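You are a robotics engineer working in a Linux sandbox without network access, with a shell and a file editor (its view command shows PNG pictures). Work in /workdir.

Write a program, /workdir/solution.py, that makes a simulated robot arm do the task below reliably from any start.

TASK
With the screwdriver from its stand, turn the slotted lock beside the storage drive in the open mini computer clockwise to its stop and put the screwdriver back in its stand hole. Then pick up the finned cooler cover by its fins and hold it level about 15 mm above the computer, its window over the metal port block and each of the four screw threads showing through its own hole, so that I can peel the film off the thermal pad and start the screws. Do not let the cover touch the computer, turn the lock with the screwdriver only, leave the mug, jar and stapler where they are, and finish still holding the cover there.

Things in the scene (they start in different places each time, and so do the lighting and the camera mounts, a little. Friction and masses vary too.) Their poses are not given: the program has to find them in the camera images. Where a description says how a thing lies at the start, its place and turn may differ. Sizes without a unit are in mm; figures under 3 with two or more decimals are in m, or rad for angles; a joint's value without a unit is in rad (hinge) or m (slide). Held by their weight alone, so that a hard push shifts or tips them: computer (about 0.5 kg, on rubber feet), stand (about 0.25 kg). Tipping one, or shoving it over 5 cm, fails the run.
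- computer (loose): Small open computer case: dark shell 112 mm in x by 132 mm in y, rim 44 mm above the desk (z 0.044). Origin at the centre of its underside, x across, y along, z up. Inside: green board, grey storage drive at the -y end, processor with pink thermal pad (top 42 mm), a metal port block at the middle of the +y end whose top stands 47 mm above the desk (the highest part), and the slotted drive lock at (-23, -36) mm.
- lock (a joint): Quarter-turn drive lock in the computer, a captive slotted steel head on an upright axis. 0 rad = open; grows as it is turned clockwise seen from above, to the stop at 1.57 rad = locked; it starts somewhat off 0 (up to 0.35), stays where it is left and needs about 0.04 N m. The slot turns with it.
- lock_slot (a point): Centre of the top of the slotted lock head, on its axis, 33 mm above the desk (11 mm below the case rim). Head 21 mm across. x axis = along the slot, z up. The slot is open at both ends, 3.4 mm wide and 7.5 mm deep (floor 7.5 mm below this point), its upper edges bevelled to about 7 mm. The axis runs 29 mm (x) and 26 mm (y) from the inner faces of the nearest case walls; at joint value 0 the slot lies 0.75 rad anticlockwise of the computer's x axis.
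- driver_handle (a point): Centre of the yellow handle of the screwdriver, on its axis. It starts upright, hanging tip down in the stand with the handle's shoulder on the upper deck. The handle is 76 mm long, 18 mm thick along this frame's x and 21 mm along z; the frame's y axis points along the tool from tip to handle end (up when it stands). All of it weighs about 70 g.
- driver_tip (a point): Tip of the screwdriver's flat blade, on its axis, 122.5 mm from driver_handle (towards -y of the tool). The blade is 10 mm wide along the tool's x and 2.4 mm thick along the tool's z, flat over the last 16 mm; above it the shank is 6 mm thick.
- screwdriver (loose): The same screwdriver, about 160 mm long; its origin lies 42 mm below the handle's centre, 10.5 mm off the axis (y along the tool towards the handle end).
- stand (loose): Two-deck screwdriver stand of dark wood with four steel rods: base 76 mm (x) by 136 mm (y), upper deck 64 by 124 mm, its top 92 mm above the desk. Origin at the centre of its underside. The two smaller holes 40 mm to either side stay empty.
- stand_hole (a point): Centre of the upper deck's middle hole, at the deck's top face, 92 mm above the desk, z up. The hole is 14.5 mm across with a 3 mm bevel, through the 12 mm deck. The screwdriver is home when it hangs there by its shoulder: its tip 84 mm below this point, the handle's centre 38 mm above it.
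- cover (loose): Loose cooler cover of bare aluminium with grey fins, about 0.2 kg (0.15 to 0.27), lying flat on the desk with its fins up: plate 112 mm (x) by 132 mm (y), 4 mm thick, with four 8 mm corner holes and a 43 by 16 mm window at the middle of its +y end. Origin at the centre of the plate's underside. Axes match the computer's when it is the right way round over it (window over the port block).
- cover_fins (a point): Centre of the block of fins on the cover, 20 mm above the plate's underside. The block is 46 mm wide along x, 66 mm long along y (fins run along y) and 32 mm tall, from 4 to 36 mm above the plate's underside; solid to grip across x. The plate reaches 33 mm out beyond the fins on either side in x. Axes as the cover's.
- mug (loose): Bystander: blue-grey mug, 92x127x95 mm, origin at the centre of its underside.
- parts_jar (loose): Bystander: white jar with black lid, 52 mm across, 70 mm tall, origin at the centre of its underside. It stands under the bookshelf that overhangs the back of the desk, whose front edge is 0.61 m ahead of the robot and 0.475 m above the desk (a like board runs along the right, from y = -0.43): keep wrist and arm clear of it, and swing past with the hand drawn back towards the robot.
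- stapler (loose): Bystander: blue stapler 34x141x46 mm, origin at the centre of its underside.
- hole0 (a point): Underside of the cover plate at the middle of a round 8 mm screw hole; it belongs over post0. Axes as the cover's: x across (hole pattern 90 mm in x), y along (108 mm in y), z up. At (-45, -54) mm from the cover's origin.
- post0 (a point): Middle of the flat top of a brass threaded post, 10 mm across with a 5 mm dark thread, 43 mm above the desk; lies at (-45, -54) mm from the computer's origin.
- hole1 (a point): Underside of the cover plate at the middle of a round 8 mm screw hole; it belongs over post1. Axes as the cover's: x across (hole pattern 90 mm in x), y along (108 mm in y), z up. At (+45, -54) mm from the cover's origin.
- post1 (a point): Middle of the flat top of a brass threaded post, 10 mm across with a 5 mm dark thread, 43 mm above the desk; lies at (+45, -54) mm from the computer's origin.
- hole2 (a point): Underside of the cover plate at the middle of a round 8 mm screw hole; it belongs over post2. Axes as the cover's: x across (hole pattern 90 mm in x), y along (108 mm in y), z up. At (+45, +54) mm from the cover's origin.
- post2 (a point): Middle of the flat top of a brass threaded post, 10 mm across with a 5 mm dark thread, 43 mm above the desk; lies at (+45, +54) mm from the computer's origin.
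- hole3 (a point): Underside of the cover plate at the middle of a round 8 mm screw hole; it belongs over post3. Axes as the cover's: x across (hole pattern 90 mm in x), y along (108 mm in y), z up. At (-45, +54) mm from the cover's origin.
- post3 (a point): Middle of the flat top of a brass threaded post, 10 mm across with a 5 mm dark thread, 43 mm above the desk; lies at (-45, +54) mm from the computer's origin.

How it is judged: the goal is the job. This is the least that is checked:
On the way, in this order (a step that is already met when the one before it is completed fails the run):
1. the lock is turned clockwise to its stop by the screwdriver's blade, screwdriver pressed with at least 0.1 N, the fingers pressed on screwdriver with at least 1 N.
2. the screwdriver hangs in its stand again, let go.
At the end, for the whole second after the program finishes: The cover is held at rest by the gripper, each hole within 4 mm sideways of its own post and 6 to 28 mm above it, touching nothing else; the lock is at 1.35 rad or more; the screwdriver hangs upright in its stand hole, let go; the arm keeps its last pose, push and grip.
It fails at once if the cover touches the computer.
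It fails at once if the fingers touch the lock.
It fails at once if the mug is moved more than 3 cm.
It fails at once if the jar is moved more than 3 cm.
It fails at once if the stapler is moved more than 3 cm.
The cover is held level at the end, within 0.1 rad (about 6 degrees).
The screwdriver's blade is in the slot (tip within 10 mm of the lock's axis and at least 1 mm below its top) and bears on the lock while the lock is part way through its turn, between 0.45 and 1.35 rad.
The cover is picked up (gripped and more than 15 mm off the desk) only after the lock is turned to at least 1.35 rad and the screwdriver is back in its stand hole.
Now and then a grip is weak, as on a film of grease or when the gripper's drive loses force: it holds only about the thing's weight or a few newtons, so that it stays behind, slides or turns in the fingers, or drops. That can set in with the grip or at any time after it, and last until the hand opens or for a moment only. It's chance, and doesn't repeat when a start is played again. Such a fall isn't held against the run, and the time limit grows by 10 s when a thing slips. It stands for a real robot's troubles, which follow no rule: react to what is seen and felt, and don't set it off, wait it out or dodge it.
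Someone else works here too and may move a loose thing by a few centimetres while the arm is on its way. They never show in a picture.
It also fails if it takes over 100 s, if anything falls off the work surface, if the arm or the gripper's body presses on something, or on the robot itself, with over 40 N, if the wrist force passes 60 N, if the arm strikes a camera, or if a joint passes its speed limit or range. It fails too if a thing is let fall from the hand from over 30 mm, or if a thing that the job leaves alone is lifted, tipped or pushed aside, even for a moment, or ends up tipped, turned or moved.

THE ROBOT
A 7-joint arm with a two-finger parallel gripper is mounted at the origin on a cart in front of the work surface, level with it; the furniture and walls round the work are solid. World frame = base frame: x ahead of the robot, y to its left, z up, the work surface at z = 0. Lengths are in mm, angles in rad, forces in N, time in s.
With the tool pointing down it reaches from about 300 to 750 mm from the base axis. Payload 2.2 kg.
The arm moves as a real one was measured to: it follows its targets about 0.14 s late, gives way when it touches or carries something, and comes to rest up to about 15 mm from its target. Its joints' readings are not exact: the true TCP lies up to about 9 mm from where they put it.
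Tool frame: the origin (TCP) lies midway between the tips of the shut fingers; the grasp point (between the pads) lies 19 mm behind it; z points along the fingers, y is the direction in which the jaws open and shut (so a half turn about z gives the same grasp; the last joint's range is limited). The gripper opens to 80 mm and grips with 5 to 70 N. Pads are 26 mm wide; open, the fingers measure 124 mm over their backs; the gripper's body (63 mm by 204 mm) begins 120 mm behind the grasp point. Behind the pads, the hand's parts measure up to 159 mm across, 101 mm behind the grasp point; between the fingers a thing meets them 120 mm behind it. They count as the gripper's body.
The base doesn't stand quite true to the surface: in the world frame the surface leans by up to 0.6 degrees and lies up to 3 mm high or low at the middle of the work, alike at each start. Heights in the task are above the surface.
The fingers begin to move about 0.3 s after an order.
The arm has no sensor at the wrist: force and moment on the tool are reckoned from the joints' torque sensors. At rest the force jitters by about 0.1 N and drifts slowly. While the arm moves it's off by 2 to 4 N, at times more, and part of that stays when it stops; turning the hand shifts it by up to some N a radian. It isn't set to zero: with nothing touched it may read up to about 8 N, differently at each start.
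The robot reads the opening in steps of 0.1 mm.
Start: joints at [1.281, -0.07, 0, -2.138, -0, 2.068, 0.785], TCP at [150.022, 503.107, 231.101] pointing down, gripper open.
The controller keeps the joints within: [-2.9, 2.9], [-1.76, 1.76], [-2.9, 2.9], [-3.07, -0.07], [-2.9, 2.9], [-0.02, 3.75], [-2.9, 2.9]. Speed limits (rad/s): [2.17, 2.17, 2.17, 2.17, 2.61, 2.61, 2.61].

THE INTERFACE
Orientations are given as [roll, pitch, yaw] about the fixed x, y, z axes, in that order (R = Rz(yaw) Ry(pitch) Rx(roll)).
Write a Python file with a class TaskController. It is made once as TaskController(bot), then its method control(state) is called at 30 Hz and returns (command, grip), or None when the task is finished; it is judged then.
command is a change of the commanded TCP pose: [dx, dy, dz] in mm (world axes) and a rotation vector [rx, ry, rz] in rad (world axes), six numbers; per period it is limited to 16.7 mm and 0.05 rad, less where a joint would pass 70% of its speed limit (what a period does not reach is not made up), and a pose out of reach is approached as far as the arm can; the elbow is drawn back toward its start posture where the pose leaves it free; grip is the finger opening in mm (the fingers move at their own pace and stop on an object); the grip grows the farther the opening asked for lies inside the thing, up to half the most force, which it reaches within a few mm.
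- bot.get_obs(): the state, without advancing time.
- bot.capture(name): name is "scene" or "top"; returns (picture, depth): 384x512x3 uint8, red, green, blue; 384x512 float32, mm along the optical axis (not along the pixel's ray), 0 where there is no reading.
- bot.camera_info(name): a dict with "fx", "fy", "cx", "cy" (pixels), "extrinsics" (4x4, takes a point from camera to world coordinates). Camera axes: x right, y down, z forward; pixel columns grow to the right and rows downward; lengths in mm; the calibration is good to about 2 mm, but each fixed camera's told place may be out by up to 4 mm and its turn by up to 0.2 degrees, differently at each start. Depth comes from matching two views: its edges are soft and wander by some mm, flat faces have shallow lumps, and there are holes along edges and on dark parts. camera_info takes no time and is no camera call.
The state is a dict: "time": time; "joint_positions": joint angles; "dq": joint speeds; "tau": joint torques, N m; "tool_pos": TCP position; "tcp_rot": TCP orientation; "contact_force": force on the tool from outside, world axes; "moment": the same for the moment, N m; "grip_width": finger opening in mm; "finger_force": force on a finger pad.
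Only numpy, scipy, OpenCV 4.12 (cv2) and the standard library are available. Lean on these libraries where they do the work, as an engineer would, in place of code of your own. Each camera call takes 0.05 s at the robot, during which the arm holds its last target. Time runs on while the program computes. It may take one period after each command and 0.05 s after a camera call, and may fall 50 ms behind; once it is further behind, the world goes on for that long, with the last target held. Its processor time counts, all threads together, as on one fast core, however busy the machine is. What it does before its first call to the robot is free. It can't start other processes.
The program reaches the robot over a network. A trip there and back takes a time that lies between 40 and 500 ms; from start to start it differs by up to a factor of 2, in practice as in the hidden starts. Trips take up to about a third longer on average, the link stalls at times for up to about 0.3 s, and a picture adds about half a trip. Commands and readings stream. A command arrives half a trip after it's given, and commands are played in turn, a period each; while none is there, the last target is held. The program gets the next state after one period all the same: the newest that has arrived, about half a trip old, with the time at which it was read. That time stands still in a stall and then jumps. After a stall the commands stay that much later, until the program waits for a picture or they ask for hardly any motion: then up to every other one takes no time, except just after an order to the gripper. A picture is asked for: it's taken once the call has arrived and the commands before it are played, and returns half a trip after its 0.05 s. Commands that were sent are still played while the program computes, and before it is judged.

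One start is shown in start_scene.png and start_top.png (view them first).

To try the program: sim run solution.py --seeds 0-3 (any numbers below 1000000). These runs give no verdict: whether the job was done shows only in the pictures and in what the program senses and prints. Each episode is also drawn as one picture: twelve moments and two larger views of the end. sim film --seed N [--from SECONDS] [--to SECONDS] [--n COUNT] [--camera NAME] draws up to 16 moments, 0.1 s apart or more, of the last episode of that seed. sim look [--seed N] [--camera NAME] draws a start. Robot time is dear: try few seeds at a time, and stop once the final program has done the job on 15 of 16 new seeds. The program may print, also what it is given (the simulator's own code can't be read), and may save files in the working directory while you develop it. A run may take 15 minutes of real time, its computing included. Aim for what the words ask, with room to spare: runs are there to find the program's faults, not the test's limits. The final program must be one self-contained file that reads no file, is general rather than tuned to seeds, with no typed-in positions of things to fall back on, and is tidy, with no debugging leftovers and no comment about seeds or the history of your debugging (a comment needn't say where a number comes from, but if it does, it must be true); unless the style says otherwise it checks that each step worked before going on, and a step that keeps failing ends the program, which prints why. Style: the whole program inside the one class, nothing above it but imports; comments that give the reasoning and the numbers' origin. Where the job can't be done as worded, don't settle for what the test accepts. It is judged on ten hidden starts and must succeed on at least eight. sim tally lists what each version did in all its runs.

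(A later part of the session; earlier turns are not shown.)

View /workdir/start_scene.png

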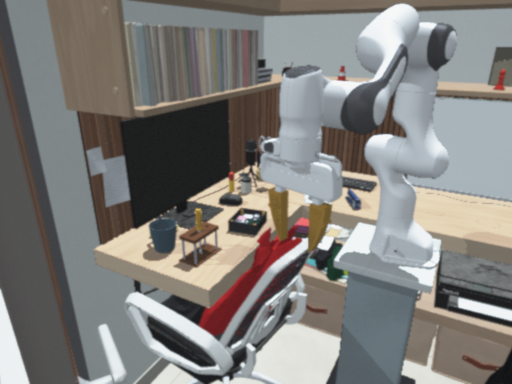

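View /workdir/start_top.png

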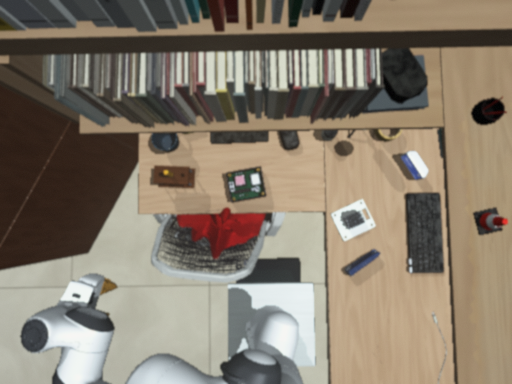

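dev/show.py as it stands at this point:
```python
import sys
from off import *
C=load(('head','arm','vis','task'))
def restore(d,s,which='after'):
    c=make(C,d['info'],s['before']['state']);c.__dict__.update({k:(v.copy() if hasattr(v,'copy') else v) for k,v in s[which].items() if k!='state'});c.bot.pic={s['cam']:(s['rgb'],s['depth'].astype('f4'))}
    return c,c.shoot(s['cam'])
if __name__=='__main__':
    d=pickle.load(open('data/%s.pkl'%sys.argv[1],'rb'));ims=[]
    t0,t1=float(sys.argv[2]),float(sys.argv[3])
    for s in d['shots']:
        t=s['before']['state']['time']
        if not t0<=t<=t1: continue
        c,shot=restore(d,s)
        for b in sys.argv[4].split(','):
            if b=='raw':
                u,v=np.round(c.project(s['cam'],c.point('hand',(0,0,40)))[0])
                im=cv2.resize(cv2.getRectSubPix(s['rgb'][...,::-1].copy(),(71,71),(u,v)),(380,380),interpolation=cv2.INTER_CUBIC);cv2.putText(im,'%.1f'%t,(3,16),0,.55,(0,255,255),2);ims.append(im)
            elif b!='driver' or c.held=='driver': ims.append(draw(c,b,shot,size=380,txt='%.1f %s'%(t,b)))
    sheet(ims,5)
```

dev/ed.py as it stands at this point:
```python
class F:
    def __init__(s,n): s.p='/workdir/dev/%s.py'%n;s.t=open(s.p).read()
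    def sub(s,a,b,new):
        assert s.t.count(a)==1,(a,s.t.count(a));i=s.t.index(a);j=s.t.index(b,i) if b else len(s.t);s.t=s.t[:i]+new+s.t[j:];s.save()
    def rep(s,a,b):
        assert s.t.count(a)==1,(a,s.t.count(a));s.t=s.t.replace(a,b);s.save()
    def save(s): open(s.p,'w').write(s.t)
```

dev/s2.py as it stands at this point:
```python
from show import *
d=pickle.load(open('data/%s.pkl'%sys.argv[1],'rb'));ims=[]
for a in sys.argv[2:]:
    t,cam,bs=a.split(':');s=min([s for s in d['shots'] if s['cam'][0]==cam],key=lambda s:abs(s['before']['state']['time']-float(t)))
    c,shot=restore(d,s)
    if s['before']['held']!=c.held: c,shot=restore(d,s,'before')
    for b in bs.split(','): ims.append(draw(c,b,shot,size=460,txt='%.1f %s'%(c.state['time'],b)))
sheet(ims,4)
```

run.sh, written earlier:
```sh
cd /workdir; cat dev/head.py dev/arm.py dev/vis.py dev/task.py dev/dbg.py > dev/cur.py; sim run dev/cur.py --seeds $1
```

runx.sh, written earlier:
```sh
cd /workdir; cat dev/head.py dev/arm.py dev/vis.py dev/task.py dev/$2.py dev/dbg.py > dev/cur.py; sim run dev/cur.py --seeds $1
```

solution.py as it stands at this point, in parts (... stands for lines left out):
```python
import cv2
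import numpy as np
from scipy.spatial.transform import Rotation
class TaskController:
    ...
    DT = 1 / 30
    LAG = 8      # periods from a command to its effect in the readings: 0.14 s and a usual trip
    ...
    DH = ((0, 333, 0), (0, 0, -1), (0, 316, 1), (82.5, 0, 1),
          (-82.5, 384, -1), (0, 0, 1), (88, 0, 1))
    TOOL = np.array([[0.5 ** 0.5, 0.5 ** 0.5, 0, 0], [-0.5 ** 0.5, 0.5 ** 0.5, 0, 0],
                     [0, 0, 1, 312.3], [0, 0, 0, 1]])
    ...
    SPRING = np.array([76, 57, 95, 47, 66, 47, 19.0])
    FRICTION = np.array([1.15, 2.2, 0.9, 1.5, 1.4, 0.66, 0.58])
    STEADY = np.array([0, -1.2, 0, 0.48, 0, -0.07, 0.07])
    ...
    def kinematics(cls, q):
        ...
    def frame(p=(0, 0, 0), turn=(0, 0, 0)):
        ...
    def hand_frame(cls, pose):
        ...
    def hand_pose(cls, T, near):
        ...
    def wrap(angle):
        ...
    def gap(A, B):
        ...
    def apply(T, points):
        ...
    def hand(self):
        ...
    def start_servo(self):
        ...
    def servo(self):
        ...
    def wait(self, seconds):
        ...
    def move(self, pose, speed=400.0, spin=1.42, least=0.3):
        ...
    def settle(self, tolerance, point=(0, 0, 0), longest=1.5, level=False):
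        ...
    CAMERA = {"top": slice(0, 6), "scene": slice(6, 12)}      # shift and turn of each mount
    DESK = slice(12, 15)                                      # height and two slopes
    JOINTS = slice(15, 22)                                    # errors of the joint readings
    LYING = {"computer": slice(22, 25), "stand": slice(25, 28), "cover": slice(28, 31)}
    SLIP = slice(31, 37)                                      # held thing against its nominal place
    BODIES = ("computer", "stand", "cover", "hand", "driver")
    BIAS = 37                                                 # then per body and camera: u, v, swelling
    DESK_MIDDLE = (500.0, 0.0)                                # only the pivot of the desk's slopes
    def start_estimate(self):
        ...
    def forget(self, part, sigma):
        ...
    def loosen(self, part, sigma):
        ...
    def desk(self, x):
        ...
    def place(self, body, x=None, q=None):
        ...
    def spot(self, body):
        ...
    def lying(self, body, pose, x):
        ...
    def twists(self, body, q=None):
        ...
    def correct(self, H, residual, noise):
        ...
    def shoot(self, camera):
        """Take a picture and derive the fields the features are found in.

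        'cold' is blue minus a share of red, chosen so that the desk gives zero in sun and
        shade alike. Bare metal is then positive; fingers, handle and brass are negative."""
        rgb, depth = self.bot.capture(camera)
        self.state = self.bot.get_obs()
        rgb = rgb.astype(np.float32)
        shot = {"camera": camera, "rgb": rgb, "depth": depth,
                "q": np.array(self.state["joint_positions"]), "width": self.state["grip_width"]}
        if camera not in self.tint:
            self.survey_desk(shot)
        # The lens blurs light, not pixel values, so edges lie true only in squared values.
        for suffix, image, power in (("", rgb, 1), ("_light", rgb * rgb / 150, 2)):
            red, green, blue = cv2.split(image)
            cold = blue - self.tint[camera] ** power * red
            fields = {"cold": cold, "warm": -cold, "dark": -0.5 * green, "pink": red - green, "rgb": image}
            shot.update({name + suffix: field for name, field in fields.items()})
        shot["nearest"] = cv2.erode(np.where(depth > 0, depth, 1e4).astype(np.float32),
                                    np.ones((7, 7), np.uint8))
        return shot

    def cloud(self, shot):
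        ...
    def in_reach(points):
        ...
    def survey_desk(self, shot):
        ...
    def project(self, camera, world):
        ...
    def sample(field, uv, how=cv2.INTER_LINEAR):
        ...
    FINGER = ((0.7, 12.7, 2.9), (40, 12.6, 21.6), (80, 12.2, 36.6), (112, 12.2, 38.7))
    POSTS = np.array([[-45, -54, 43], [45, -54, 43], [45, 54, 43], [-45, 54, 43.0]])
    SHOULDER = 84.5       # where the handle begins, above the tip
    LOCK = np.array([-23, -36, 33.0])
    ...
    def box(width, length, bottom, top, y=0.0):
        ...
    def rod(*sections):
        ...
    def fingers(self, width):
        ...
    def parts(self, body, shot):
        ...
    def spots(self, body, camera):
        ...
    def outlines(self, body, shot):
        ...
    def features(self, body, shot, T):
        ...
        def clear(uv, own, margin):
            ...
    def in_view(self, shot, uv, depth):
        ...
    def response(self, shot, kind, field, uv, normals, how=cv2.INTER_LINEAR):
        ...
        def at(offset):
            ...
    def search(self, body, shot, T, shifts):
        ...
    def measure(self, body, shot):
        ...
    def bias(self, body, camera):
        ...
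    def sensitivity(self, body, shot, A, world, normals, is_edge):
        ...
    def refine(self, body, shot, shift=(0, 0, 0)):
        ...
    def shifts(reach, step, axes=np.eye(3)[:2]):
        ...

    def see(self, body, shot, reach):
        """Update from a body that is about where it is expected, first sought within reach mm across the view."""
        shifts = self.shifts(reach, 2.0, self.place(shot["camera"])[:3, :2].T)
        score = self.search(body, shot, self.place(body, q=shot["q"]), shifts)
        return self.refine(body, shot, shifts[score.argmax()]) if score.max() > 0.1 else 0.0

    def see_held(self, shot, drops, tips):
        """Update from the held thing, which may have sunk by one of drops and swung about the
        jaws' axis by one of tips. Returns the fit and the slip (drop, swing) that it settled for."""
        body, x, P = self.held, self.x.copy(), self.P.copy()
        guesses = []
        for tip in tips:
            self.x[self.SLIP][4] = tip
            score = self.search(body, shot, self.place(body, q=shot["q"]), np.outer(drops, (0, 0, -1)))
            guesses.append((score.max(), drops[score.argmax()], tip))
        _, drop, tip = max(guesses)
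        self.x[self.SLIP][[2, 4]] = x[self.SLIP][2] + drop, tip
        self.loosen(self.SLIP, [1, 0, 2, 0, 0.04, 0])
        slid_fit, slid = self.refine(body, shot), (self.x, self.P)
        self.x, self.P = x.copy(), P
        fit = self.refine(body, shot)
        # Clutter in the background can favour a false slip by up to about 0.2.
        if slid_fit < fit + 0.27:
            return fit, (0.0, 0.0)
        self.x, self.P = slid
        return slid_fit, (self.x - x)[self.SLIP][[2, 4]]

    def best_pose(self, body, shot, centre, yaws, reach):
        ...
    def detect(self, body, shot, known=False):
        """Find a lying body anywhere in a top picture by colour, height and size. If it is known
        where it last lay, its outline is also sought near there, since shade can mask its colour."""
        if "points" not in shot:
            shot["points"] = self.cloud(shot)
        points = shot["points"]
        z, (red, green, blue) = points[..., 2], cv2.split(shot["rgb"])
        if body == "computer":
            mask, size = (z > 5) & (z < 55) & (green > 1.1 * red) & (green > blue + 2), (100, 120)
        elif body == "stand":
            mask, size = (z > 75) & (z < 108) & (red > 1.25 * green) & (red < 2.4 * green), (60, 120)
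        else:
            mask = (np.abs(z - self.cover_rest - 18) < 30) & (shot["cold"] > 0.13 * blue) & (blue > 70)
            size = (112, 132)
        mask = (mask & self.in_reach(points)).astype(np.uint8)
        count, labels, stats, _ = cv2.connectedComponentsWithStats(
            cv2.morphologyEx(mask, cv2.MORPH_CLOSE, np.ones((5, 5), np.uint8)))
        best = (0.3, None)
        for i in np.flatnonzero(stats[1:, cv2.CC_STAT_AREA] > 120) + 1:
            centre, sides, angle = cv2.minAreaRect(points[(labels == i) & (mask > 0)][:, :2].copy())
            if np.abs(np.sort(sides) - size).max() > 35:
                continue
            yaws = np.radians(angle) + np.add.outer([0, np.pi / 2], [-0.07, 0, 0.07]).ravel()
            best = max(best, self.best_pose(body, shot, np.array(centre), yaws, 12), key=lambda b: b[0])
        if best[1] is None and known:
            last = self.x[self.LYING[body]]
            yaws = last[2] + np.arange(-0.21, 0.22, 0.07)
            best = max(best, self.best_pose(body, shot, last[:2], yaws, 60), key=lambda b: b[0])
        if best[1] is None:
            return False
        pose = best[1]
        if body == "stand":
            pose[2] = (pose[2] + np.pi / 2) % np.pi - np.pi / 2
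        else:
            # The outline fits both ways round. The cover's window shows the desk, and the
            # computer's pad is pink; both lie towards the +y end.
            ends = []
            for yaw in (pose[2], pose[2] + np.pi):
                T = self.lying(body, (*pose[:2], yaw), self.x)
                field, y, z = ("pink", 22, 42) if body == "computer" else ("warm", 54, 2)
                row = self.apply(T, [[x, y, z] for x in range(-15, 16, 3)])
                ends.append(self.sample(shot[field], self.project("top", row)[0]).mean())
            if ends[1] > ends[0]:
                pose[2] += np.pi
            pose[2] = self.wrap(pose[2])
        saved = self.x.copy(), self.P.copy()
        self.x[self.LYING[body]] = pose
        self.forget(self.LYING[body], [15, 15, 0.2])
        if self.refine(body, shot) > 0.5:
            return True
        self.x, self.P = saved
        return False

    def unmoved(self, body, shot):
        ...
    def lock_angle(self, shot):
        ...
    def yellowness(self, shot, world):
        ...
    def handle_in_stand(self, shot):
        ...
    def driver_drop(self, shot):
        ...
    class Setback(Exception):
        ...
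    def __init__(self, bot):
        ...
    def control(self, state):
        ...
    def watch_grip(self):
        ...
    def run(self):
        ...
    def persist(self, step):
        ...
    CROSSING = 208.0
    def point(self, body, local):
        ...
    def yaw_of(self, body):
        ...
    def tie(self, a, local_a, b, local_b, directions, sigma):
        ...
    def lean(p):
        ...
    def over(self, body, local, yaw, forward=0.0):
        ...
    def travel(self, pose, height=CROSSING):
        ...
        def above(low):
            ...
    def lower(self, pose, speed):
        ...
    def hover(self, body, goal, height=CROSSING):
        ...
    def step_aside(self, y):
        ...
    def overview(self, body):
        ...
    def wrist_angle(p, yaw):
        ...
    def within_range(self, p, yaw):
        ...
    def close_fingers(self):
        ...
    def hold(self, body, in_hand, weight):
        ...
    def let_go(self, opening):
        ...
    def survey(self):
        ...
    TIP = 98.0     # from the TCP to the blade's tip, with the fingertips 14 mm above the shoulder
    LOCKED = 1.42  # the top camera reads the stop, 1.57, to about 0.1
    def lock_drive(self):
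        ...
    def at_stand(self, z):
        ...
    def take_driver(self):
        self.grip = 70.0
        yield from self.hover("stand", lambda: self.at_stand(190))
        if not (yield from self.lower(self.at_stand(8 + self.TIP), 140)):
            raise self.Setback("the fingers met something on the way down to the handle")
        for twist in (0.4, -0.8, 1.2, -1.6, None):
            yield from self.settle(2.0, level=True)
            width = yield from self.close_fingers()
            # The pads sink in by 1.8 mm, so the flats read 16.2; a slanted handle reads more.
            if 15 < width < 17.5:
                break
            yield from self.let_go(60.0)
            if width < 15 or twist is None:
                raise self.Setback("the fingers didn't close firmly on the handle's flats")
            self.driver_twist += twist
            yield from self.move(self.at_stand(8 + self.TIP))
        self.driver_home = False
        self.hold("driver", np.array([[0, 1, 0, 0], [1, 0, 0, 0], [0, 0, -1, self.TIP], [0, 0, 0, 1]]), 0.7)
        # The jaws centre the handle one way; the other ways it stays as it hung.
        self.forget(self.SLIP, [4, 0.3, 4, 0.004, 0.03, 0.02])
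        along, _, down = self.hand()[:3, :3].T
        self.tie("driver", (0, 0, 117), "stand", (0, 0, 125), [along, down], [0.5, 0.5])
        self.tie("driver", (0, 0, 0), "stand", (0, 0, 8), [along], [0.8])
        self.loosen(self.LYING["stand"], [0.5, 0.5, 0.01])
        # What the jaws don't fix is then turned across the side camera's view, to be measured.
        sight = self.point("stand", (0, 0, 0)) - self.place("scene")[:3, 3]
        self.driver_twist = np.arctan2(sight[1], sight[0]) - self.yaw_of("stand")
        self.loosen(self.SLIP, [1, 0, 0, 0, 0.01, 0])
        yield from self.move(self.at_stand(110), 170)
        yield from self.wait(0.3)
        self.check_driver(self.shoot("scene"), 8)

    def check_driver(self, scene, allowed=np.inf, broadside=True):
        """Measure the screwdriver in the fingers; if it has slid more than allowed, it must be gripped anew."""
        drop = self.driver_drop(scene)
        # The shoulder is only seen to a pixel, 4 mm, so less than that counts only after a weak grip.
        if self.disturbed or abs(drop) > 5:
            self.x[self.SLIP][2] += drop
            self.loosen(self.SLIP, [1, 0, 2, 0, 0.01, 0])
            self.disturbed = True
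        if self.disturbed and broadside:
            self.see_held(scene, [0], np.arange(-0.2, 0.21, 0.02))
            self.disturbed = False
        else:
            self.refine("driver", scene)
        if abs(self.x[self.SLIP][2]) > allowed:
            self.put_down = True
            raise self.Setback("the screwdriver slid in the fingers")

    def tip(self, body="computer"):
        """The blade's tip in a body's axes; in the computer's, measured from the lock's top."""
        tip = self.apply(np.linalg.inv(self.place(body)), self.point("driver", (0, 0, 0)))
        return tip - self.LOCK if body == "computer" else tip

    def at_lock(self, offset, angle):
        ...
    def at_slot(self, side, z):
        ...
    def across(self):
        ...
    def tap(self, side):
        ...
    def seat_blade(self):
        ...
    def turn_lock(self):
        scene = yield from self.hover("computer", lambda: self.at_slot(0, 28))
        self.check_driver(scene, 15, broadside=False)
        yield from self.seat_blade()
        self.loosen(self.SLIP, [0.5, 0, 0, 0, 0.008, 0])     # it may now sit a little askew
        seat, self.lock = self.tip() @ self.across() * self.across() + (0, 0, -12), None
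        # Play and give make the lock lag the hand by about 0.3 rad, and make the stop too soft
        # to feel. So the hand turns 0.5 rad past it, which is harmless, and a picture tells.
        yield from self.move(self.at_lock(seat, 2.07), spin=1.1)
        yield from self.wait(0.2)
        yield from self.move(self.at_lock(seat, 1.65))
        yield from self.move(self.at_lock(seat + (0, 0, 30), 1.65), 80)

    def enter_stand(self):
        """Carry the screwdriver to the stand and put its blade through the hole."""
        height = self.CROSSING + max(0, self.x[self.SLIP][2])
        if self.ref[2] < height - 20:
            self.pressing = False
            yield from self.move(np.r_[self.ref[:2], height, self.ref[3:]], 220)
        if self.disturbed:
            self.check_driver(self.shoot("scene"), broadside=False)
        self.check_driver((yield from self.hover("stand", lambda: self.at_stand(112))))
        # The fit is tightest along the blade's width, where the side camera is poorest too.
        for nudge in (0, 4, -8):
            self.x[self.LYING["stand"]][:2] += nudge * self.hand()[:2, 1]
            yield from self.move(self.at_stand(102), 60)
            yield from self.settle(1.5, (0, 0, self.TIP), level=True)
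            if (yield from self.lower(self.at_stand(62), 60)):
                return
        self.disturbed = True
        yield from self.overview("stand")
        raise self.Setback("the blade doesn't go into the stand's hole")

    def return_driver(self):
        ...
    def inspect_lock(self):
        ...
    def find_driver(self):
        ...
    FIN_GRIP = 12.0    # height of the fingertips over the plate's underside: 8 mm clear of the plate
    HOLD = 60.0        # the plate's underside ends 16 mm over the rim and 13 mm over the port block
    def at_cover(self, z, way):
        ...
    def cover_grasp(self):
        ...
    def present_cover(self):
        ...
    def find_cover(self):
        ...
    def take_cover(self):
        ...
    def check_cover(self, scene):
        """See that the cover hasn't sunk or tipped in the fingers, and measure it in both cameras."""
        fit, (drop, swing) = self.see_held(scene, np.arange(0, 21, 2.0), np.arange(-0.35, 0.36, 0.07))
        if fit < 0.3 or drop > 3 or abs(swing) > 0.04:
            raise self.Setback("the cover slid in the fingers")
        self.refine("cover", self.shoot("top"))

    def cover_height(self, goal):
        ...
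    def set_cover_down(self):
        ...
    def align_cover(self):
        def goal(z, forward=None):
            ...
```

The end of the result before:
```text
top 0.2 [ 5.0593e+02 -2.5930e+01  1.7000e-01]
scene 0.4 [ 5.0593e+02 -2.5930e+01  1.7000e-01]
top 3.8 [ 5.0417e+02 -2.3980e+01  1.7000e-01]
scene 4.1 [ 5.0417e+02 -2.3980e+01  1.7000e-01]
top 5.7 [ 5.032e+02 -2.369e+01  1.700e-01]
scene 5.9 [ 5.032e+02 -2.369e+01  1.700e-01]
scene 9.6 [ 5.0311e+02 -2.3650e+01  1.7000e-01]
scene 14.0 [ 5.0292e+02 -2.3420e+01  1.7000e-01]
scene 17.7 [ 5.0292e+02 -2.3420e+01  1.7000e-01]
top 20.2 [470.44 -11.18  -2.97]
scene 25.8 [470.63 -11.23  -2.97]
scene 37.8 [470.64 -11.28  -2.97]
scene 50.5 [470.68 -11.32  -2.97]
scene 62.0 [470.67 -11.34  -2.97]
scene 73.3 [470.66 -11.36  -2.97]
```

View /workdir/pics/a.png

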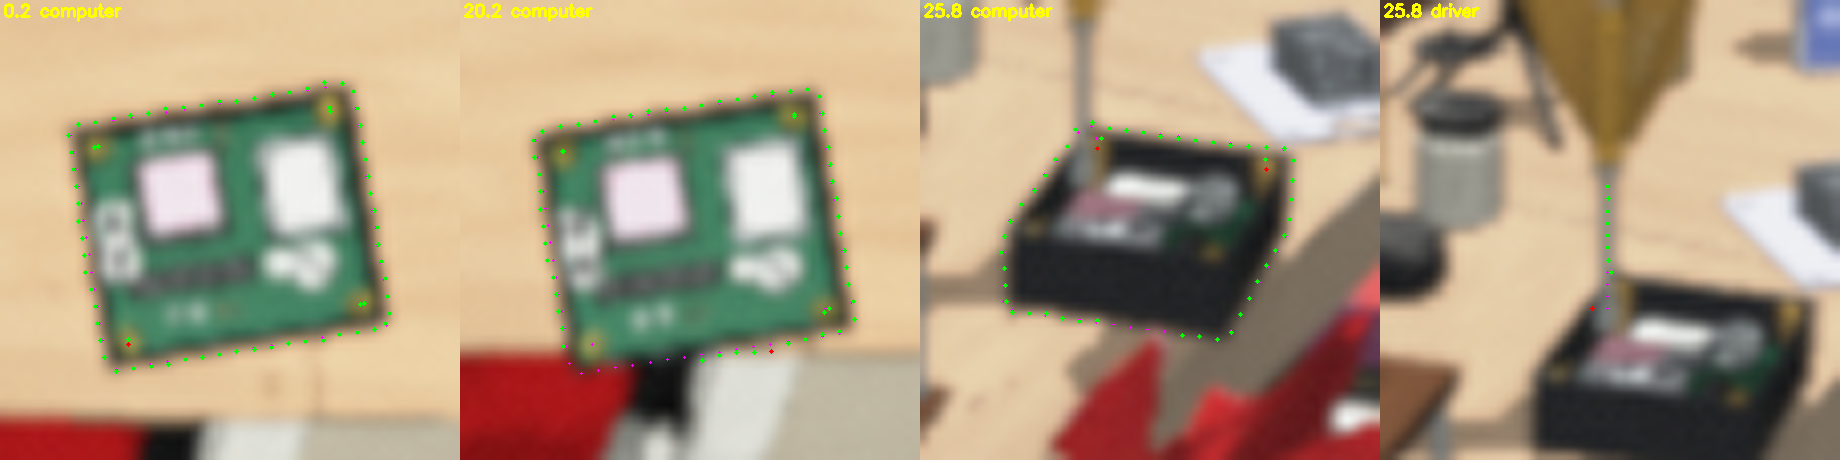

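```bash
cd /workdir && cat > dev/t33.py <<'E'
from show import *
acc=[];ims=[];cov=[]
def each():
    for f in sorted(glob.glob('data/r*.pkl')):
        d=pickle.load(open(f,'rb'));s=d['shots'][0]
        if s['cam']!='top': continue
        c=make(C,d['info'],s['before']['state']);c.bot.pic={'top':(s['rgb'],s['depth'].astype('f4'))};yield f,c
    for f in sorted(glob.glob('data/g*')):
        d=pickle.load(open(f,'rb'));c=make(C,{k:d[k+'_info'] for k in('top','scene')},d['obs']);c.bot.pic={k:d[k][0] for k in('top','scene')};yield f,c
if __name__=='__main__':
  for f,c in each():
    top=c.shoot('top');c.detect('computer',top);c.detect('cover',top)
    g=np.stack(np.meshgrid(np.arange(-70,70,.25),np.arange(70,-70,-.25)),-1)
    r=lambda b,z:c.sample(top['rgb'],c.project('top',c.point(b,np.dstack([g,np.full(g.shape[:2],z)])))[0])
    acc.append(r('computer',35));cov.append(r('cover',2))
    w=[c.sample(top['warm'],c.project('top',c.point('cover',[[x,y,2] for x in range(-15,16,3)]))[0]).mean() for y in (54,-54)]
    print(f,c.x[24].round(2),np.round(w))
  acc=np.array(acc);m=acc.mean(0);dif=acc[...,0]-acc[:,::-1,::-1,0]
  sheet([m[...,::-1].astype('u1'),cv2.merge([np.clip(dif.min(0)*2,0,255).astype('u1')]*3),np.mean(cov,0)[...,::-1].astype('u1')],3)
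E
python3 dev/t33.py
```

View /workdir/pics/a.png

```text
data/r31063.pkl 0.16 [ -6. -75.]
data/r34323.pkl -0.19 [ -7. -64.]
data/r34664.pkl 0.17 [ -7. -76.]
data/r42801.pkl 0.22 [-11. -79.]
data/r47895.pkl -0.04 [ -6. -78.]
data/r48993.pkl -0.04 [-10. -81.]
data/r61739.pkl -0.04 [ -8. -64.]
data/r66492.pkl 0.04 [ -5. -75.]
data/r71659.pkl -0.01 [ -7. -76.]
data/r80024.pkl -0.12 [ -8. -76.]
data/r81254.pkl 0.08 [ -6. -77.]
data/r82146.pkl 0.24 [ -3. -55.]
data/r87663.pkl -0.09 [ -6. -75.]
data/r87701.pkl 0.23 [ -6. -65.]
data/r89854.pkl 0.14 [ -5. -68.]
data/r9417.pkl 0.17 [ -7. -71.]
data/r96831.pkl -0.1 [ -6. -81.]
data/r97600.pkl -0.16 [ -7. -73.]
data/g0_17048.pkl 0.16 [ -6. -75.]
data/g10_48529.pkl 0.22 [-11. -79.]
data/g11_49924.pkl 0.08 [ -6. -77.]
data/g1_12331.pkl -0.04 [ -6. -79.]
data/g2_12422.pkl -0.1 [ -5. -80.]
data/g3_14106.pkl 0.04 [ -5. -75.]
data/g4_14320.pkl -0.19 [ -6. -64.]
data/g5_31563.pkl 0.17 [ -7. -71.]
data/g6_32094.pkl 0.24 [ -2. -55.]
data/g7_33918.pkl 0.23 [ -6. -65.]
data/g8_39119.pkl -0.09 [ -7. -75.]
data/g9_48410.pkl 0.14 [ -5. -68.]
```

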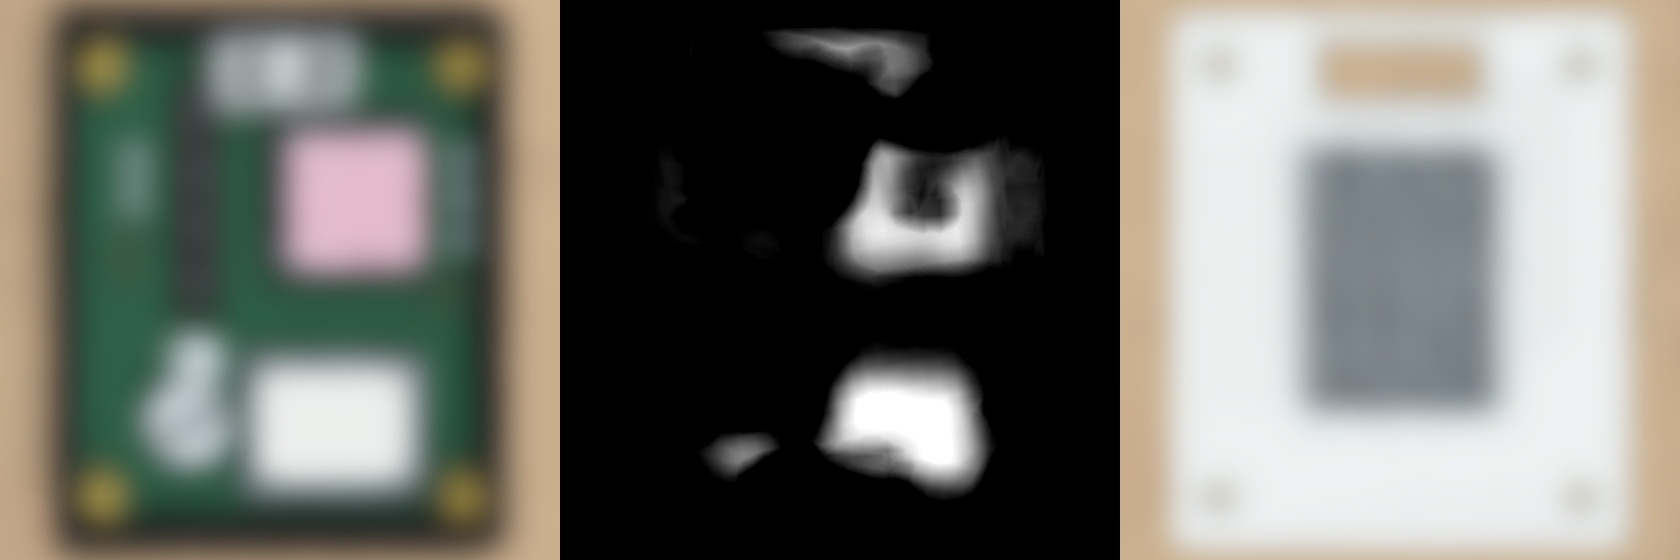

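```bash
cd /workdir/dev && python3 - <<'E'
from ed import F
v=F('vis')
v.sub('''            # The outline fits both ways round.''','''            if ends[1] > ends[0]:''','''            # The outline fits both ways round. The cover's window shows the desk at the +y end.
            # The computer's drive and pad lie on its +x side, and outshine the board in any light.
            if body == "cover":
                field, marks = shot["warm"], [[x, 54, 2] for x in range(-15, 16, 3)]
            else:
                field, marks = red, [[16, y, 38] for y in (-42, -38, -34, -30, 6, 10)]
            ends = []
            for yaw in (pose[2], pose[2] + np.pi):
                world = self.apply(self.lying(body, (*pose[:2], yaw), self.x), marks)
                ends.append(self.sample(field, self.project("top", world)[0]).mean())
''')
v.rep('"pink": red - green, ','')
E
cd ..; cat > dev/t34.py <<'E'
from show import *
for f in sorted(glob.glob('data/r*.pkl')):
    d=pickle.load(open(f,'rb'));o=[]
    for s in d['shots']:
        if s['cam']!='top': continue
        if len(s['before']['x'])!=67: continue
        c,shot=restore(d,s,'before');c.cover_rest=0
        if c.detect('computer',shot):
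            m=np.array([[16, y, 38] for y in (-42, -38, -34, -30, 6, 10)])
            o.append((round(c.x[24],2),*[int(c.sample(shot['rgb'],c.project('top',c.point('computer',m*k))[0])[:,0].mean()) for k in ((1,1,1),(-1,-1,1))]))
    print(f[5:],' '.join('%.2f:%d/%d'%a for a in o))
E
python3 dev/t34.py; python3 dev/s2.py r71659 8.4:s:stand 12.6:s:driver 21.3:s:driver 31.4:s:driver
```

View /workdir/pics/a.png

```text
r31063.pkl 0.16:232/61 0.16:225/86 0.16:230/61 0.16:230/58 0.16:230/58 0.16:230/58
r34323.pkl -0.19:237/63 -0.19:237/63 -0.19:235/57 -0.19:238/61
r34664.pkl 0.17:233/81 0.17:227/118 0.17:234/78
r42801.pkl 0.22:221/61 0.22:217/60 0.22:221/60 0.22:221/60 0.22:217/58
r47895.pkl -0.04:229/43 -0.04:226/42 -0.04:230/44 -0.05:231/45 -0.05:232/40 -0.05:230/39
r48993.pkl -0.04:208/54 -0.04:186/47 -0.04:208/54 -0.04:135/47 -0.04:132/47 -0.04:133/47 -0.04:132/47 -0.04:132/48
r61739.pkl -0.04:244/84 -0.04:242/82 -0.05:243/84 -0.04:242/83 -0.04:243/74 -0.04:241/72 -0.04:243/73 -0.04:240/72 -0.04:242/74
r66492.pkl 0.04:232/64 0.04:235/58 0.05:237/59 0.05:234/57 0.04:234/56 0.04:239/60
r71659.pkl -0.01:225/61 -0.00:221/59 -0.00:221/59 -0.00:221/59 -0.01:213/53 -0.01:106/60
r80024.pkl -0.12:236/85 -0.12:232/82 -0.12:234/83 -0.12:234/83 -0.12:234/83 -0.13:234/79 -0.13:234/78
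r81254.pkl 0.08:217/43 0.08:214/42 0.08:218/124 0.08:215/43 0.08:215/43 0.08:214/42 0.08:217/43
r82146.pkl 0.24:222/78 0.24:218/76 0.24:221/78 0.23:220/69 0.23:220/69
r87663.pkl -0.09:244/71 -0.09:241/68 -0.10:242/93 -0.09:240/63 -0.09:240/59 -0.09:240/59
r87701.pkl 0.23:221/45 0.23:207/66 0.23:219/44 0.23:214/42 0.23:223/45
r89854.pkl 0.14:242/71 0.14:239/69 0.14:241/71 0.14:240/68 0.14:236/63 0.14:238/64
r9417.pkl 0.17:241/73 0.17:236/64 0.17:234/66 0.17:241/72
r96831.pkl -0.10:228/60 -0.10:224/57 -0.10:228/61
r97600.pkl -0.16:144/29 -0.17:207/34 -0.17:210/36
```

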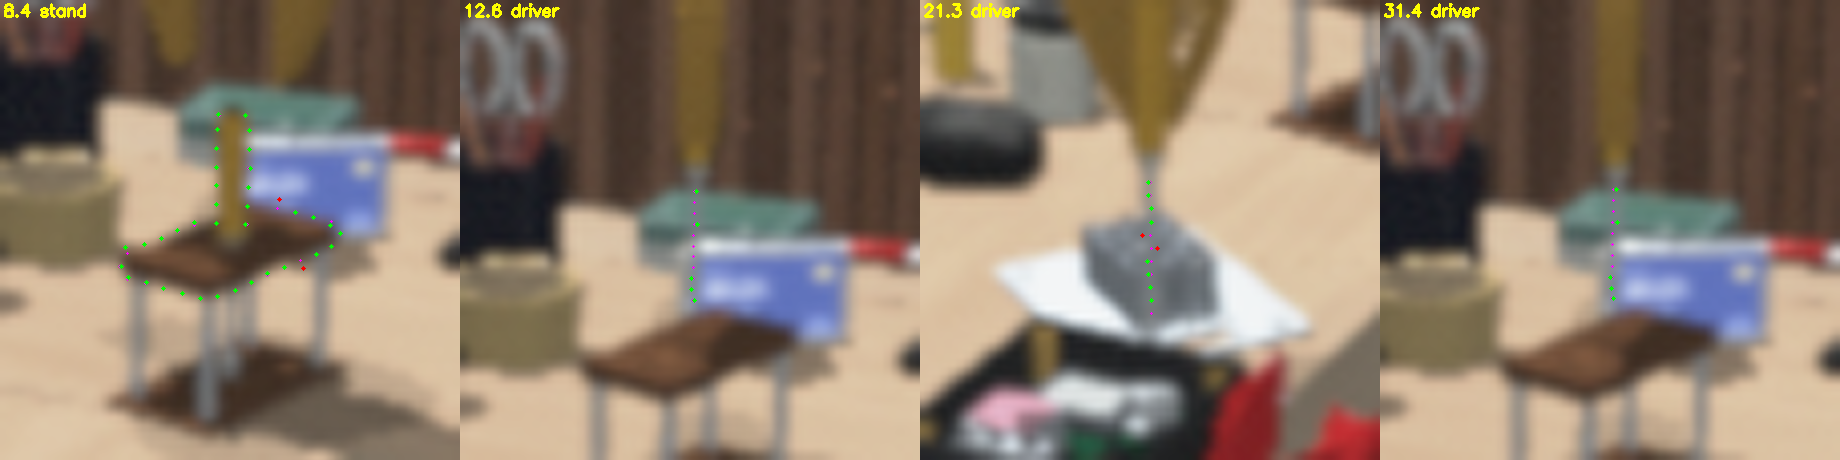

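```bash
cd /workdir && cat > dev/t35.py <<'E'
from show import *
d=pickle.load(open('data/r71659.pkl','rb'))
for s in d['shots']:
    if s['cam']!='scene' or s['before']['held']!='driver': continue
    c,shot=restore(d,s,'before');c.note=lambda *a:print(*a)
    z=np.arange(10.,126);ax=c.apply(c.place('driver',q=shot['q']),np.outer(z,(0,0,1)));y=np.minimum(c.yellowness(shot,ax),.27)
    print(round(c.state['time'],1),c.driver_drop(shot),(y[40:100:2]*100).astype(int))
    x=c.x.copy();sc=[]
    for tip in np.arange(-.2,.21,.02):
        c.x[c.SLIP][4]=tip;sc.append(c.search('driver',shot,c.place('driver',q=shot['q']),np.zeros((1,3)))[0])
    c.x=x;print(np.array(sc));print(c.see_held(shot,[0],np.arange(-.2,.21,.02)))
im=cv2.imread('pics/film_91_306.png');L=[cv2.resize(im[780:920,845:985],(560,560),interpolation=cv2.INTER_CUBIC)]
for r,k in((0,3),(1,0),(1,1),(1,3),(2,1)): L.append(cv2.resize(im[r*225+55:r*225+125,k*300+135:k*300+205],(560,560),interpolation=cv2.INTER_CUBIC))
sheet(L,3)
E
python3 dev/t35.py
```

View /workdir/pics/a.png

```text
12.6 -3.5 [-3 -4 -4 -4 -4 -4 -4 -4 -4 -3 -2 -1  0  0  2  3  3  7 10 15 20 25 27 27 27 27 27 27 27 27]
[ 0.14  0.24  0.28  0.29  0.24  0.13 -0.02 -0.06  0.05  0.05  0.01 -0.04 -0.11 -0.2  -0.28 -0.26 -0.21 -0.14 -0.11 -0.1  -0.08]
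   held driver 0.0 0.6363636363636364 [-0.01 -0.17]
(0.6363636363636364, array([-0.01, -0.17]))
16.4 -2.5 [ 1  2  3  4  4  5  5  5  5  6  6  5  5  5  5  5  7  9 14 20 24 27 27 27 27 27 27 27 27 27]
[-0.06 -0.06 -0.03  0.08  0.1   0.11  0.13  0.19  0.29  0.32  0.33  0.33  0.34  0.34  0.3   0.24  0.2   0.2   0.2   0.16  0.11]
   held driver 0.6363636363636364 0.6363636363636364 [0.04 0.03]
(0.6363636363636364, (0.0, 0.0))
21.3 -1.5 [-2 -1  0  1  2  3  4  5  5  4  5  5  5  4  4  4  6  8 14 20 25 27 27 27 27 27 27 27 27 27]
[0.64 0.64 0.66 0.67 0.67 0.67 0.67 0.66 0.65 0.63 0.6  0.57 0.55 0.54 0.53 0.5  0.46 0.41 0.36 0.3  0.24]
   held driver 0.7272727272727273 0.8181818181818182 [-0.03 -0.13]
(0.7272727272727273, (0.0, 0.0))
31.4 -1.5 [-4 -4 -4 -4 -4 -4 -4 -4 -4 -3 -2  0  0  1  2  4  5 10 14 18 23 26 27 27 27 27 27 27 27 27]
[ 0.24  0.31  0.35  0.35  0.26  0.1  -0.06 -0.04  0.06  0.05  0.02 -0.01 -0.12 -0.24 -0.3  -0.25 -0.16 -0.09 -0.05 -0.05 -0.03]
   held driver 0.0 0.7272727272727273 [ 0.06 -0.18]
(0.7272727272727273, array([ 0.06, -0.18]))
```

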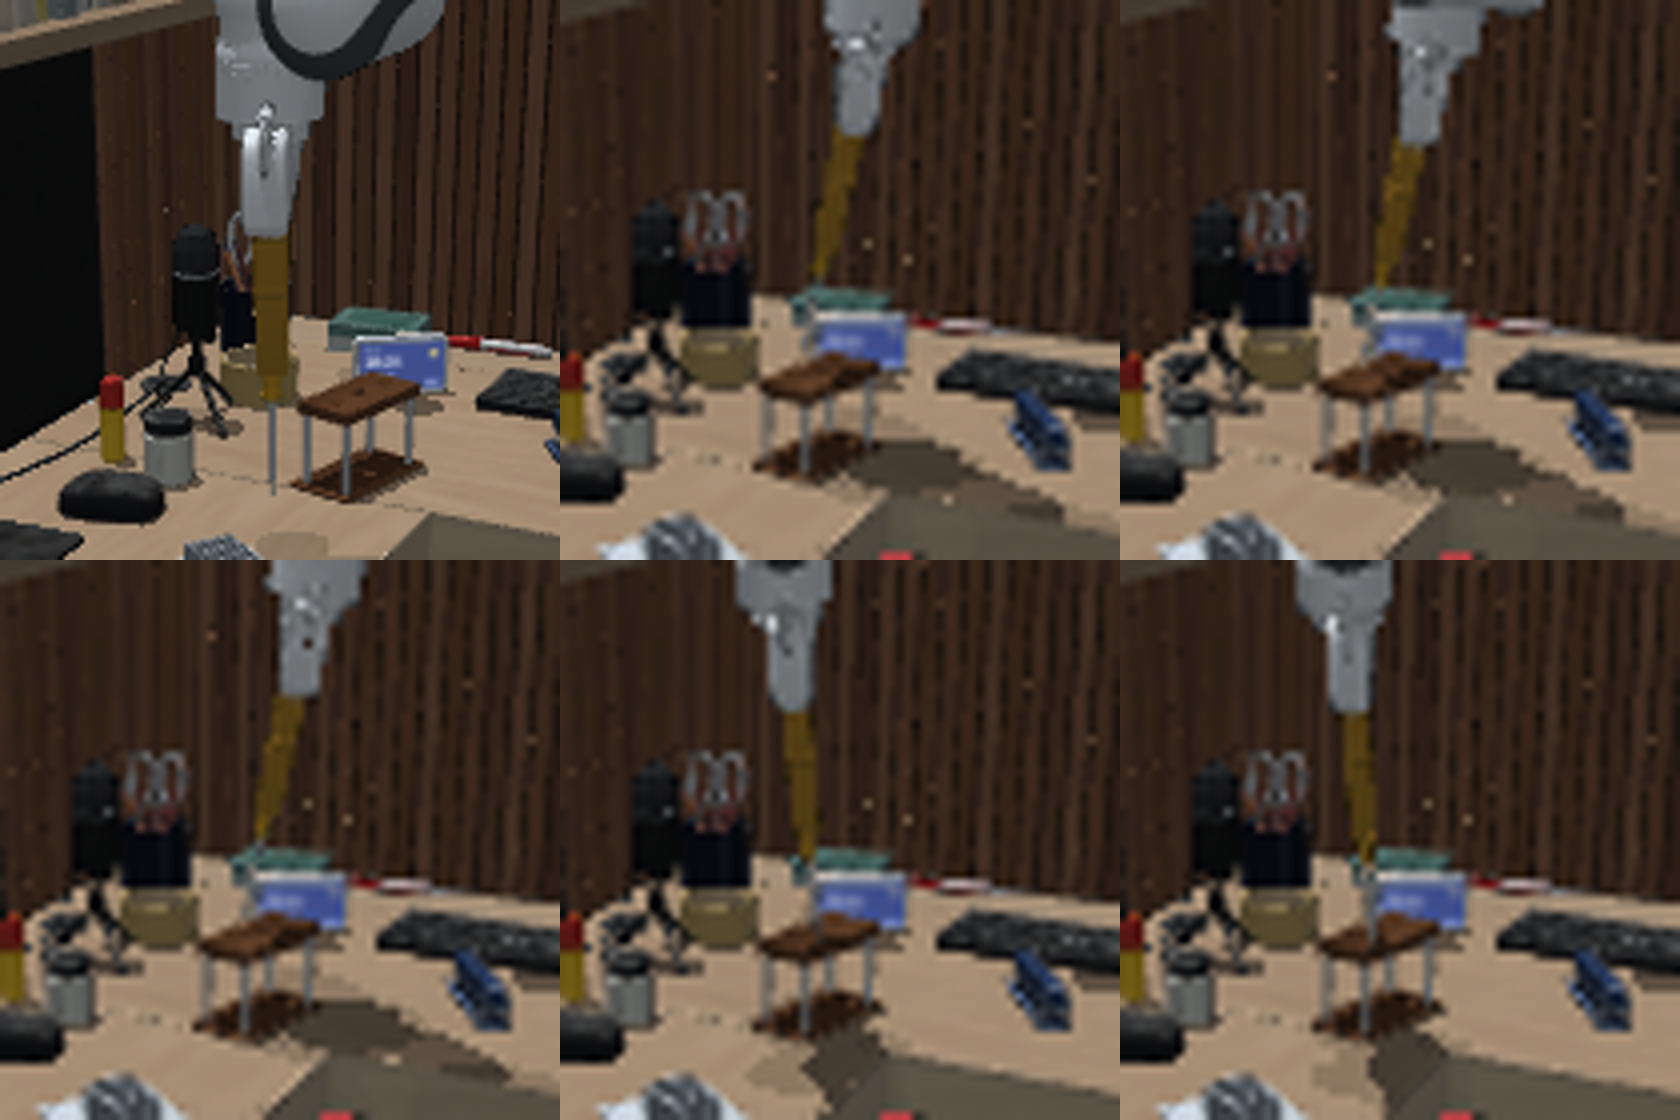

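```bash
cd /workdir && cat > dev/t36.py <<'E'
from show import *
for f in sorted(glob.glob('data/r*.pkl')):
    d=pickle.load(open(f,'rb'))
    S=[s for s in d['shots'] if s['cam']=='scene' and s['before']['held']=='driver' and len(s['before']['x'])==67]
    if len(S)<2: continue
    out=[]
    for diff in (0,1):
      o=[]
      for start in (0,.15,-.1):
        _,back=restore(d,S[1],'before')
        c,shot=restore(d,S[0],'after');c.note=lambda *a:None
        if diff: 
            for k in('rgb','rgb_light'): shot[k]=shot[k]-back[k]
        t0=c.point('driver',(0,0,0));c.x[c.SLIP][4]+=start
        fit,_=c.see_held(shot,[0],np.arange(-.2,.21,.02));o.append('%.2f/%4.1f'%(fit,np.linalg.norm(c.point('driver',(0,0,0))-t0)))
      out.append(' '.join(o))
    print(f[5:],'  |  '.join(out))
E
python3 dev/t36.py
```

```text
r31063.pkl 0.91/ 0.0 0.91/ 2.4 0.91/ 2.4  |  0.91/ 0.1 0.91/ 0.1 0.91/ 0.1
r34323.pkl 1.00/ 0.1 1.00/ 0.5 1.00/ 0.5  |  1.00/ 0.2 1.00/ 0.6 1.00/ 0.6
r34664.pkl 1.00/ 0.1 1.00/ 0.2 1.00/ 0.2  |  1.00/ 0.1 1.00/ 0.3 1.00/ 0.3
r42801.pkl 0.55/ 3.6 0.45/14.4 0.55/ 3.6  |  1.00/ 0.2 1.00/ 0.4 1.00/ 0.4
r47895.pkl 0.82/ 0.0 0.82/ 0.2 0.82/ 0.2  |  1.00/ 0.2 1.00/ 0.8 1.00/ 0.8
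r48993.pkl 1.00/ 0.1 1.00/ 0.3 1.00/ 0.3  |  1.00/ 0.0 1.00/ 0.2 1.00/ 0.2
r61739.pkl 1.00/ 0.0 1.00/ 0.1 1.00/ 0.1  |  1.00/ 0.0 1.00/ 0.0 1.00/ 0.0
r66492.pkl 1.00/ 0.0 1.00/ 0.2 1.00/ 0.2  |  1.00/ 0.1 1.00/ 1.2 1.00/ 1.2
r71659.pkl 0.64/16.2 0.64/16.2 0.64/16.2  |  1.00/ 1.2 1.00/ 1.8 0.82/ 6.6
r82146.pkl 0.55/ 0.2 0.18/14.3 0.00/ 9.8  |  1.00/ 0.2 1.00/ 0.4 1.00/ 0.4
r87663.pkl 0.73/ 0.1 0.73/ 1.1 0.73/ 1.1  |  0.73/ 0.2 0.73/ 1.2 0.73/ 1.2
r87701.pkl 0.73/ 0.1 0.73/ 0.4 0.73/ 0.4  |  1.00/ 0.4 1.00/ 0.8 1.00/ 0.8
r89854.pkl 0.45/ 5.7 0.45/ 5.7 0.36/ 9.5  |  1.00/ 0.1 1.00/ 0.2 1.00/ 0.2
r9417.pkl 0.82/ 0.1 0.91/ 0.6 0.91/ 0.6  |  1.00/ 0.3 1.00/ 1.5 1.00/ 1.5
r96831.pkl 0.82/ 0.1 0.82/ 0.3 0.82/ 0.3  |  1.00/ 0.4 1.00/ 1.2 1.00/ 1.2
r97600.pkl 0.91/ 0.1 0.91/ 0.5 0.91/ 0.5  |  0.91/ 0.2 0.91/ 0.8 0.91/ 0.8
```

```bash
cd /workdir/dev && python3 - <<'E'
from ed import F
v=F('vis')
v.rep('''    def see_held(self, shot, drops, tips):
        """Update from the held thing, which may have sunk by one of drops and swung about the
        jaws' axis by one of tips. Returns the fit and the slip (drop, swing) that it settled for."""''',
'''    def see_held(self, shot, drops, tips, margin):
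        """Update from the held thing, which may have sunk by one of drops and swung about the
        jaws' axis by one of tips. A slip is believed if it betters the fit by margin.
        Returns the fit and the slip (drop, swing) that it settled for."""''')
v.rep('''        # Clutter in the background can favour a false slip by up to about 0.2.
        if slid_fit < fit + 0.27:''','''        if slid_fit < fit + margin:''')
t=F('task')
t.rep('''        fit, (drop, swing) = self.see_held(scene, np.arange(0, 21, 2.0), np.arange(-0.35, 0.36, 0.07))''',
'''        # Clutter in the background can favour a false slip by up to about 0.2.
        fit, (drop, swing) = self.see_held(scene, np.arange(0, 21, 2.0), np.arange(-0.35, 0.36, 0.07), 0.27)''')
t.rep('''            self.see_held(scene, [0], np.arange(-0.2, 0.21, 0.02))
            self.disturbed = False
''','''            yield from self.measure_swing(scene)
''')
t.rep('''    def tip(self, body="computer"):''','''    def measure_swing(self, scene):
        """Find how the screwdriver has swung in a broadside picture over the stand. Edges behind it
        can pass for the thin shank, so a second picture with the hand drawn back is subtracted."""
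        clear = self.at_stand(112)
        yield from self.move(clear, 170)
        yield from self.move(clear - (60, 0, 0, 0, 0, 0), 220)
        yield from self.wait(0.2)
        backdrop = self.shoot("scene")
        for field in ("rgb", "rgb_light"):
            scene[field] = scene[field] - backdrop[field]
        self.see_held(scene, [0], np.arange(-0.2, 0.21, 0.02), 0.0)
        self.disturbed = False
        yield from self.move(self.at_stand(112), 220)

    def tip(self, body="computer"):''')
t.rep('        self.check_driver(self.shoot("scene"), 8)','        yield from self.check_driver(self.shoot("scene"), 8)')
t.rep('        self.check_driver(scene, 15, broadside=False)','        yield from self.check_driver(scene, 15, broadside=False)')
t.rep('            self.check_driver(self.shoot("scene"), broadside=False)','            yield from self.check_driver(self.shoot("scene"), broadside=False)')
t.rep('        self.check_driver((yield from self.hover("stand", lambda: self.at_stand(112))))','        scene = yield from self.hover("stand", lambda: self.at_stand(112))\n        yield from self.check_driver(scene)')
E
grep -n "check_driver\|see_held" *.py | grep -v "^t[0-9]\|^cur"; cat x5.py runx.sh; cd ..; bash dev/run.sh 307
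```

```text
e6.py:838:    def check_driver(self, scene):
e6.py:899:        self.check_driver(scene)
e6.py:920:        self.check_driver(scene)
task.py:288:        yield from self.check_driver(self.shoot("scene"), 8)
task.py:290:    def check_driver(self, scene, allowed=np.inf, broadside=True):
task.py:318:        self.see_held(scene, [0], np.arange(-0.2, 0.21, 0.02), 0.0)
task.py:391:        yield from self.check_driver(scene, 15, broadside=False)
task.py:410:            yield from self.check_driver(self.shoot("scene"), broadside=False)
task.py:412:        yield from self.check_driver(scene)
task.py:548:        fit, (drop, swing) = self.see_held(scene, np.arange(0, 21, 2.0), np.arange(-0.35, 0.36, 0.07), 0.27)
vis.py:389:    def see_held(self, shot, drops, tips, margin):
x1.py:48:        self.check_driver(scene)
x5.py:11:        self.check_driver(scene,15,False)

_U=TaskController
class TaskController(_U):
    def run(self):
        yield from self.survey()
        yield from self.persist(self.first)
    def first(self):
        if self.held and self.put_down: yield from self.return_driver()
        if not self.held: yield from self.take_driver()
        scene = yield from self.hover("computer", lambda: self.at_slot(0, 28))
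        self.check_driver(scene,15,False)
        for e in (0,4,-4):
            d=e*(self.place('computer')[:3,:3]@self.across())[:2]
            self.x[22:24]+=d;self.note('INJECT',e)
            yield from self.seat_blade()
            self.x[22:24]-=d
            self.pressing=False
            yield from self.move(self.at_slot(0,20),80)
            if self.state['time']>82: break
        yield from self.move(self.at_slot(0,28),80)
        self.unmoved('computer',self.shoot('scene'))
cd /workdir; cat dev/head.py dev/arm.py dev/vis.py dev/task.py dev/$2.py dev/dbg.py > dev/cur.py; sim run dev/cur.py --seeds $1
seed 307: ran (76.85 s, 0.17 s of it while the program computed)
  peaks (forces smoothed over 0.04 s; joint_speed as a share of its limit): {'wrist_N': 7.25, 'joint_speed': 0.51}
  printed:
      0.4 found [ 538.21 -293.1     0.12  532.76  269.74   -0.26  521.16   -3.92    0.28] 0.161
      9.2 unmoved stand 0.715 0.715 0.78 [-0.91  1.05 -0.01]
     12.0 closed 16.16
     13.7 driver False -1.5 [ 0.22  0.    0.7  -0.   -0.03  0.  ]
     13.7    shank 0.545 [ 0.09  0.    0.72 -0.   -0.09 -0.  ]
     18.0 unmoved computer 0.815 0.839 0.93 [-3.69 12.69  0.03]
     20.6 overview computer [0.1  0.09 0.02]
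     23.5 unmoved computer 0.817 0.839 0.953 [-3.84 12.68  0.03]
     23.5 driver False -1.5 [ 0.09  0.    0.72 -0.   -0.09 -0.  ]
     23.5    shank 0.727 [-0.19  0.04  0.74 -0.04 -0.19 -0.  ]
     25.9 tap -1.0 -1.56 -1.793 [ 1.04 -1.46 -2.43]
     29.1 tap 1.5 0.574 0.363 [-0.32  0.22 -2.23]
     33.1 tap -4.5 -4.831 -4.854 [ 2.68 -4.05 -9.49]
     36.3 turned [ 1.29 -2.84 -9.42]
     41.7 unmoved stand 0.724 0.724 0.81 [-0.64  0.81 -0.01]
     41.7 driver False -0.5 [-0.19  0.04  0.8  -0.04 -0.2  -0.  ]
     41.7    shank 0.727 [-0.3   0.04  0.81 -0.05  0.63 -0.  ]
     47.5 lock here 1.608 [-0.01  0.02  0.  ]
     51.3 unmoved cover 0.928 0.928 1.0 [-1.05  1.06 -0.  ]
     53.7 closed 43.935
     55.0    held cover 0.966 1.0 [0.88 0.01]
     55.2    top 1.0 [-1.05 -0.05 -0.57] [-0.13 -0.    0.1  -0.14  0.14  0.03]
     58.0 unmoved computer 0.786 0.799 0.902 [-3.17 11.04  0.03]
     60.5 overview computer [0.03 0.   0.01]
     63.7 unmoved computer 0.773 0.813 0.929 [-3.21 11.04  0.03]
     63.7    held cover 0.625 0.714 [16.56  0.23]
     64.0    top 0.824 [-1.16 -0.13 -0.2 ] [-0.14 -0.05 -0.31 -0.12  0.02 -0.  ]
     66.6 unmoved computer 0.831 0.831 0.857 [-3.07  9.43  0.02]
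     74.3 unmoved computer 0.829 0.829 0.857 [-3.15  9.48  0.02]
     74.3    held cover 0.88 0.75 [4.39 0.04]
     74.6    top 0.0 [-0.02 -0.03 -0.  ] [-0.18 -0.06 -0.27 -0.14 -0.02 -0.02]
     74.6 final [-0.32 -0.05 16.81 -0.32 -0.01 16.7  -0.37 -0.01 16.76 -0.37 -0.05 16.87]
     75.2 unmoved computer 0.84 0.84 0.857 [-3.14  9.55  0.02]
     75.2    held cover 0.8 0.792 [4.26 0.04]
     75.4    top 0.0 [-0.04 -0.06 -0.  ] [-0.23 -0.07 -0.22 -0.16 -0.05 -0.04]
     75.4 final [-0.09 -0.31 16.92 -0.09 -0.28 16.9  -0.12 -0.28 16.85 -0.12 -0.31 16.87]
    Done at 75.4 s: holes within 0.3 mm of the posts.
    LOG r87379
seed 307 drawn, picture: /workdir/pics/film_94_307.png
1 run
```

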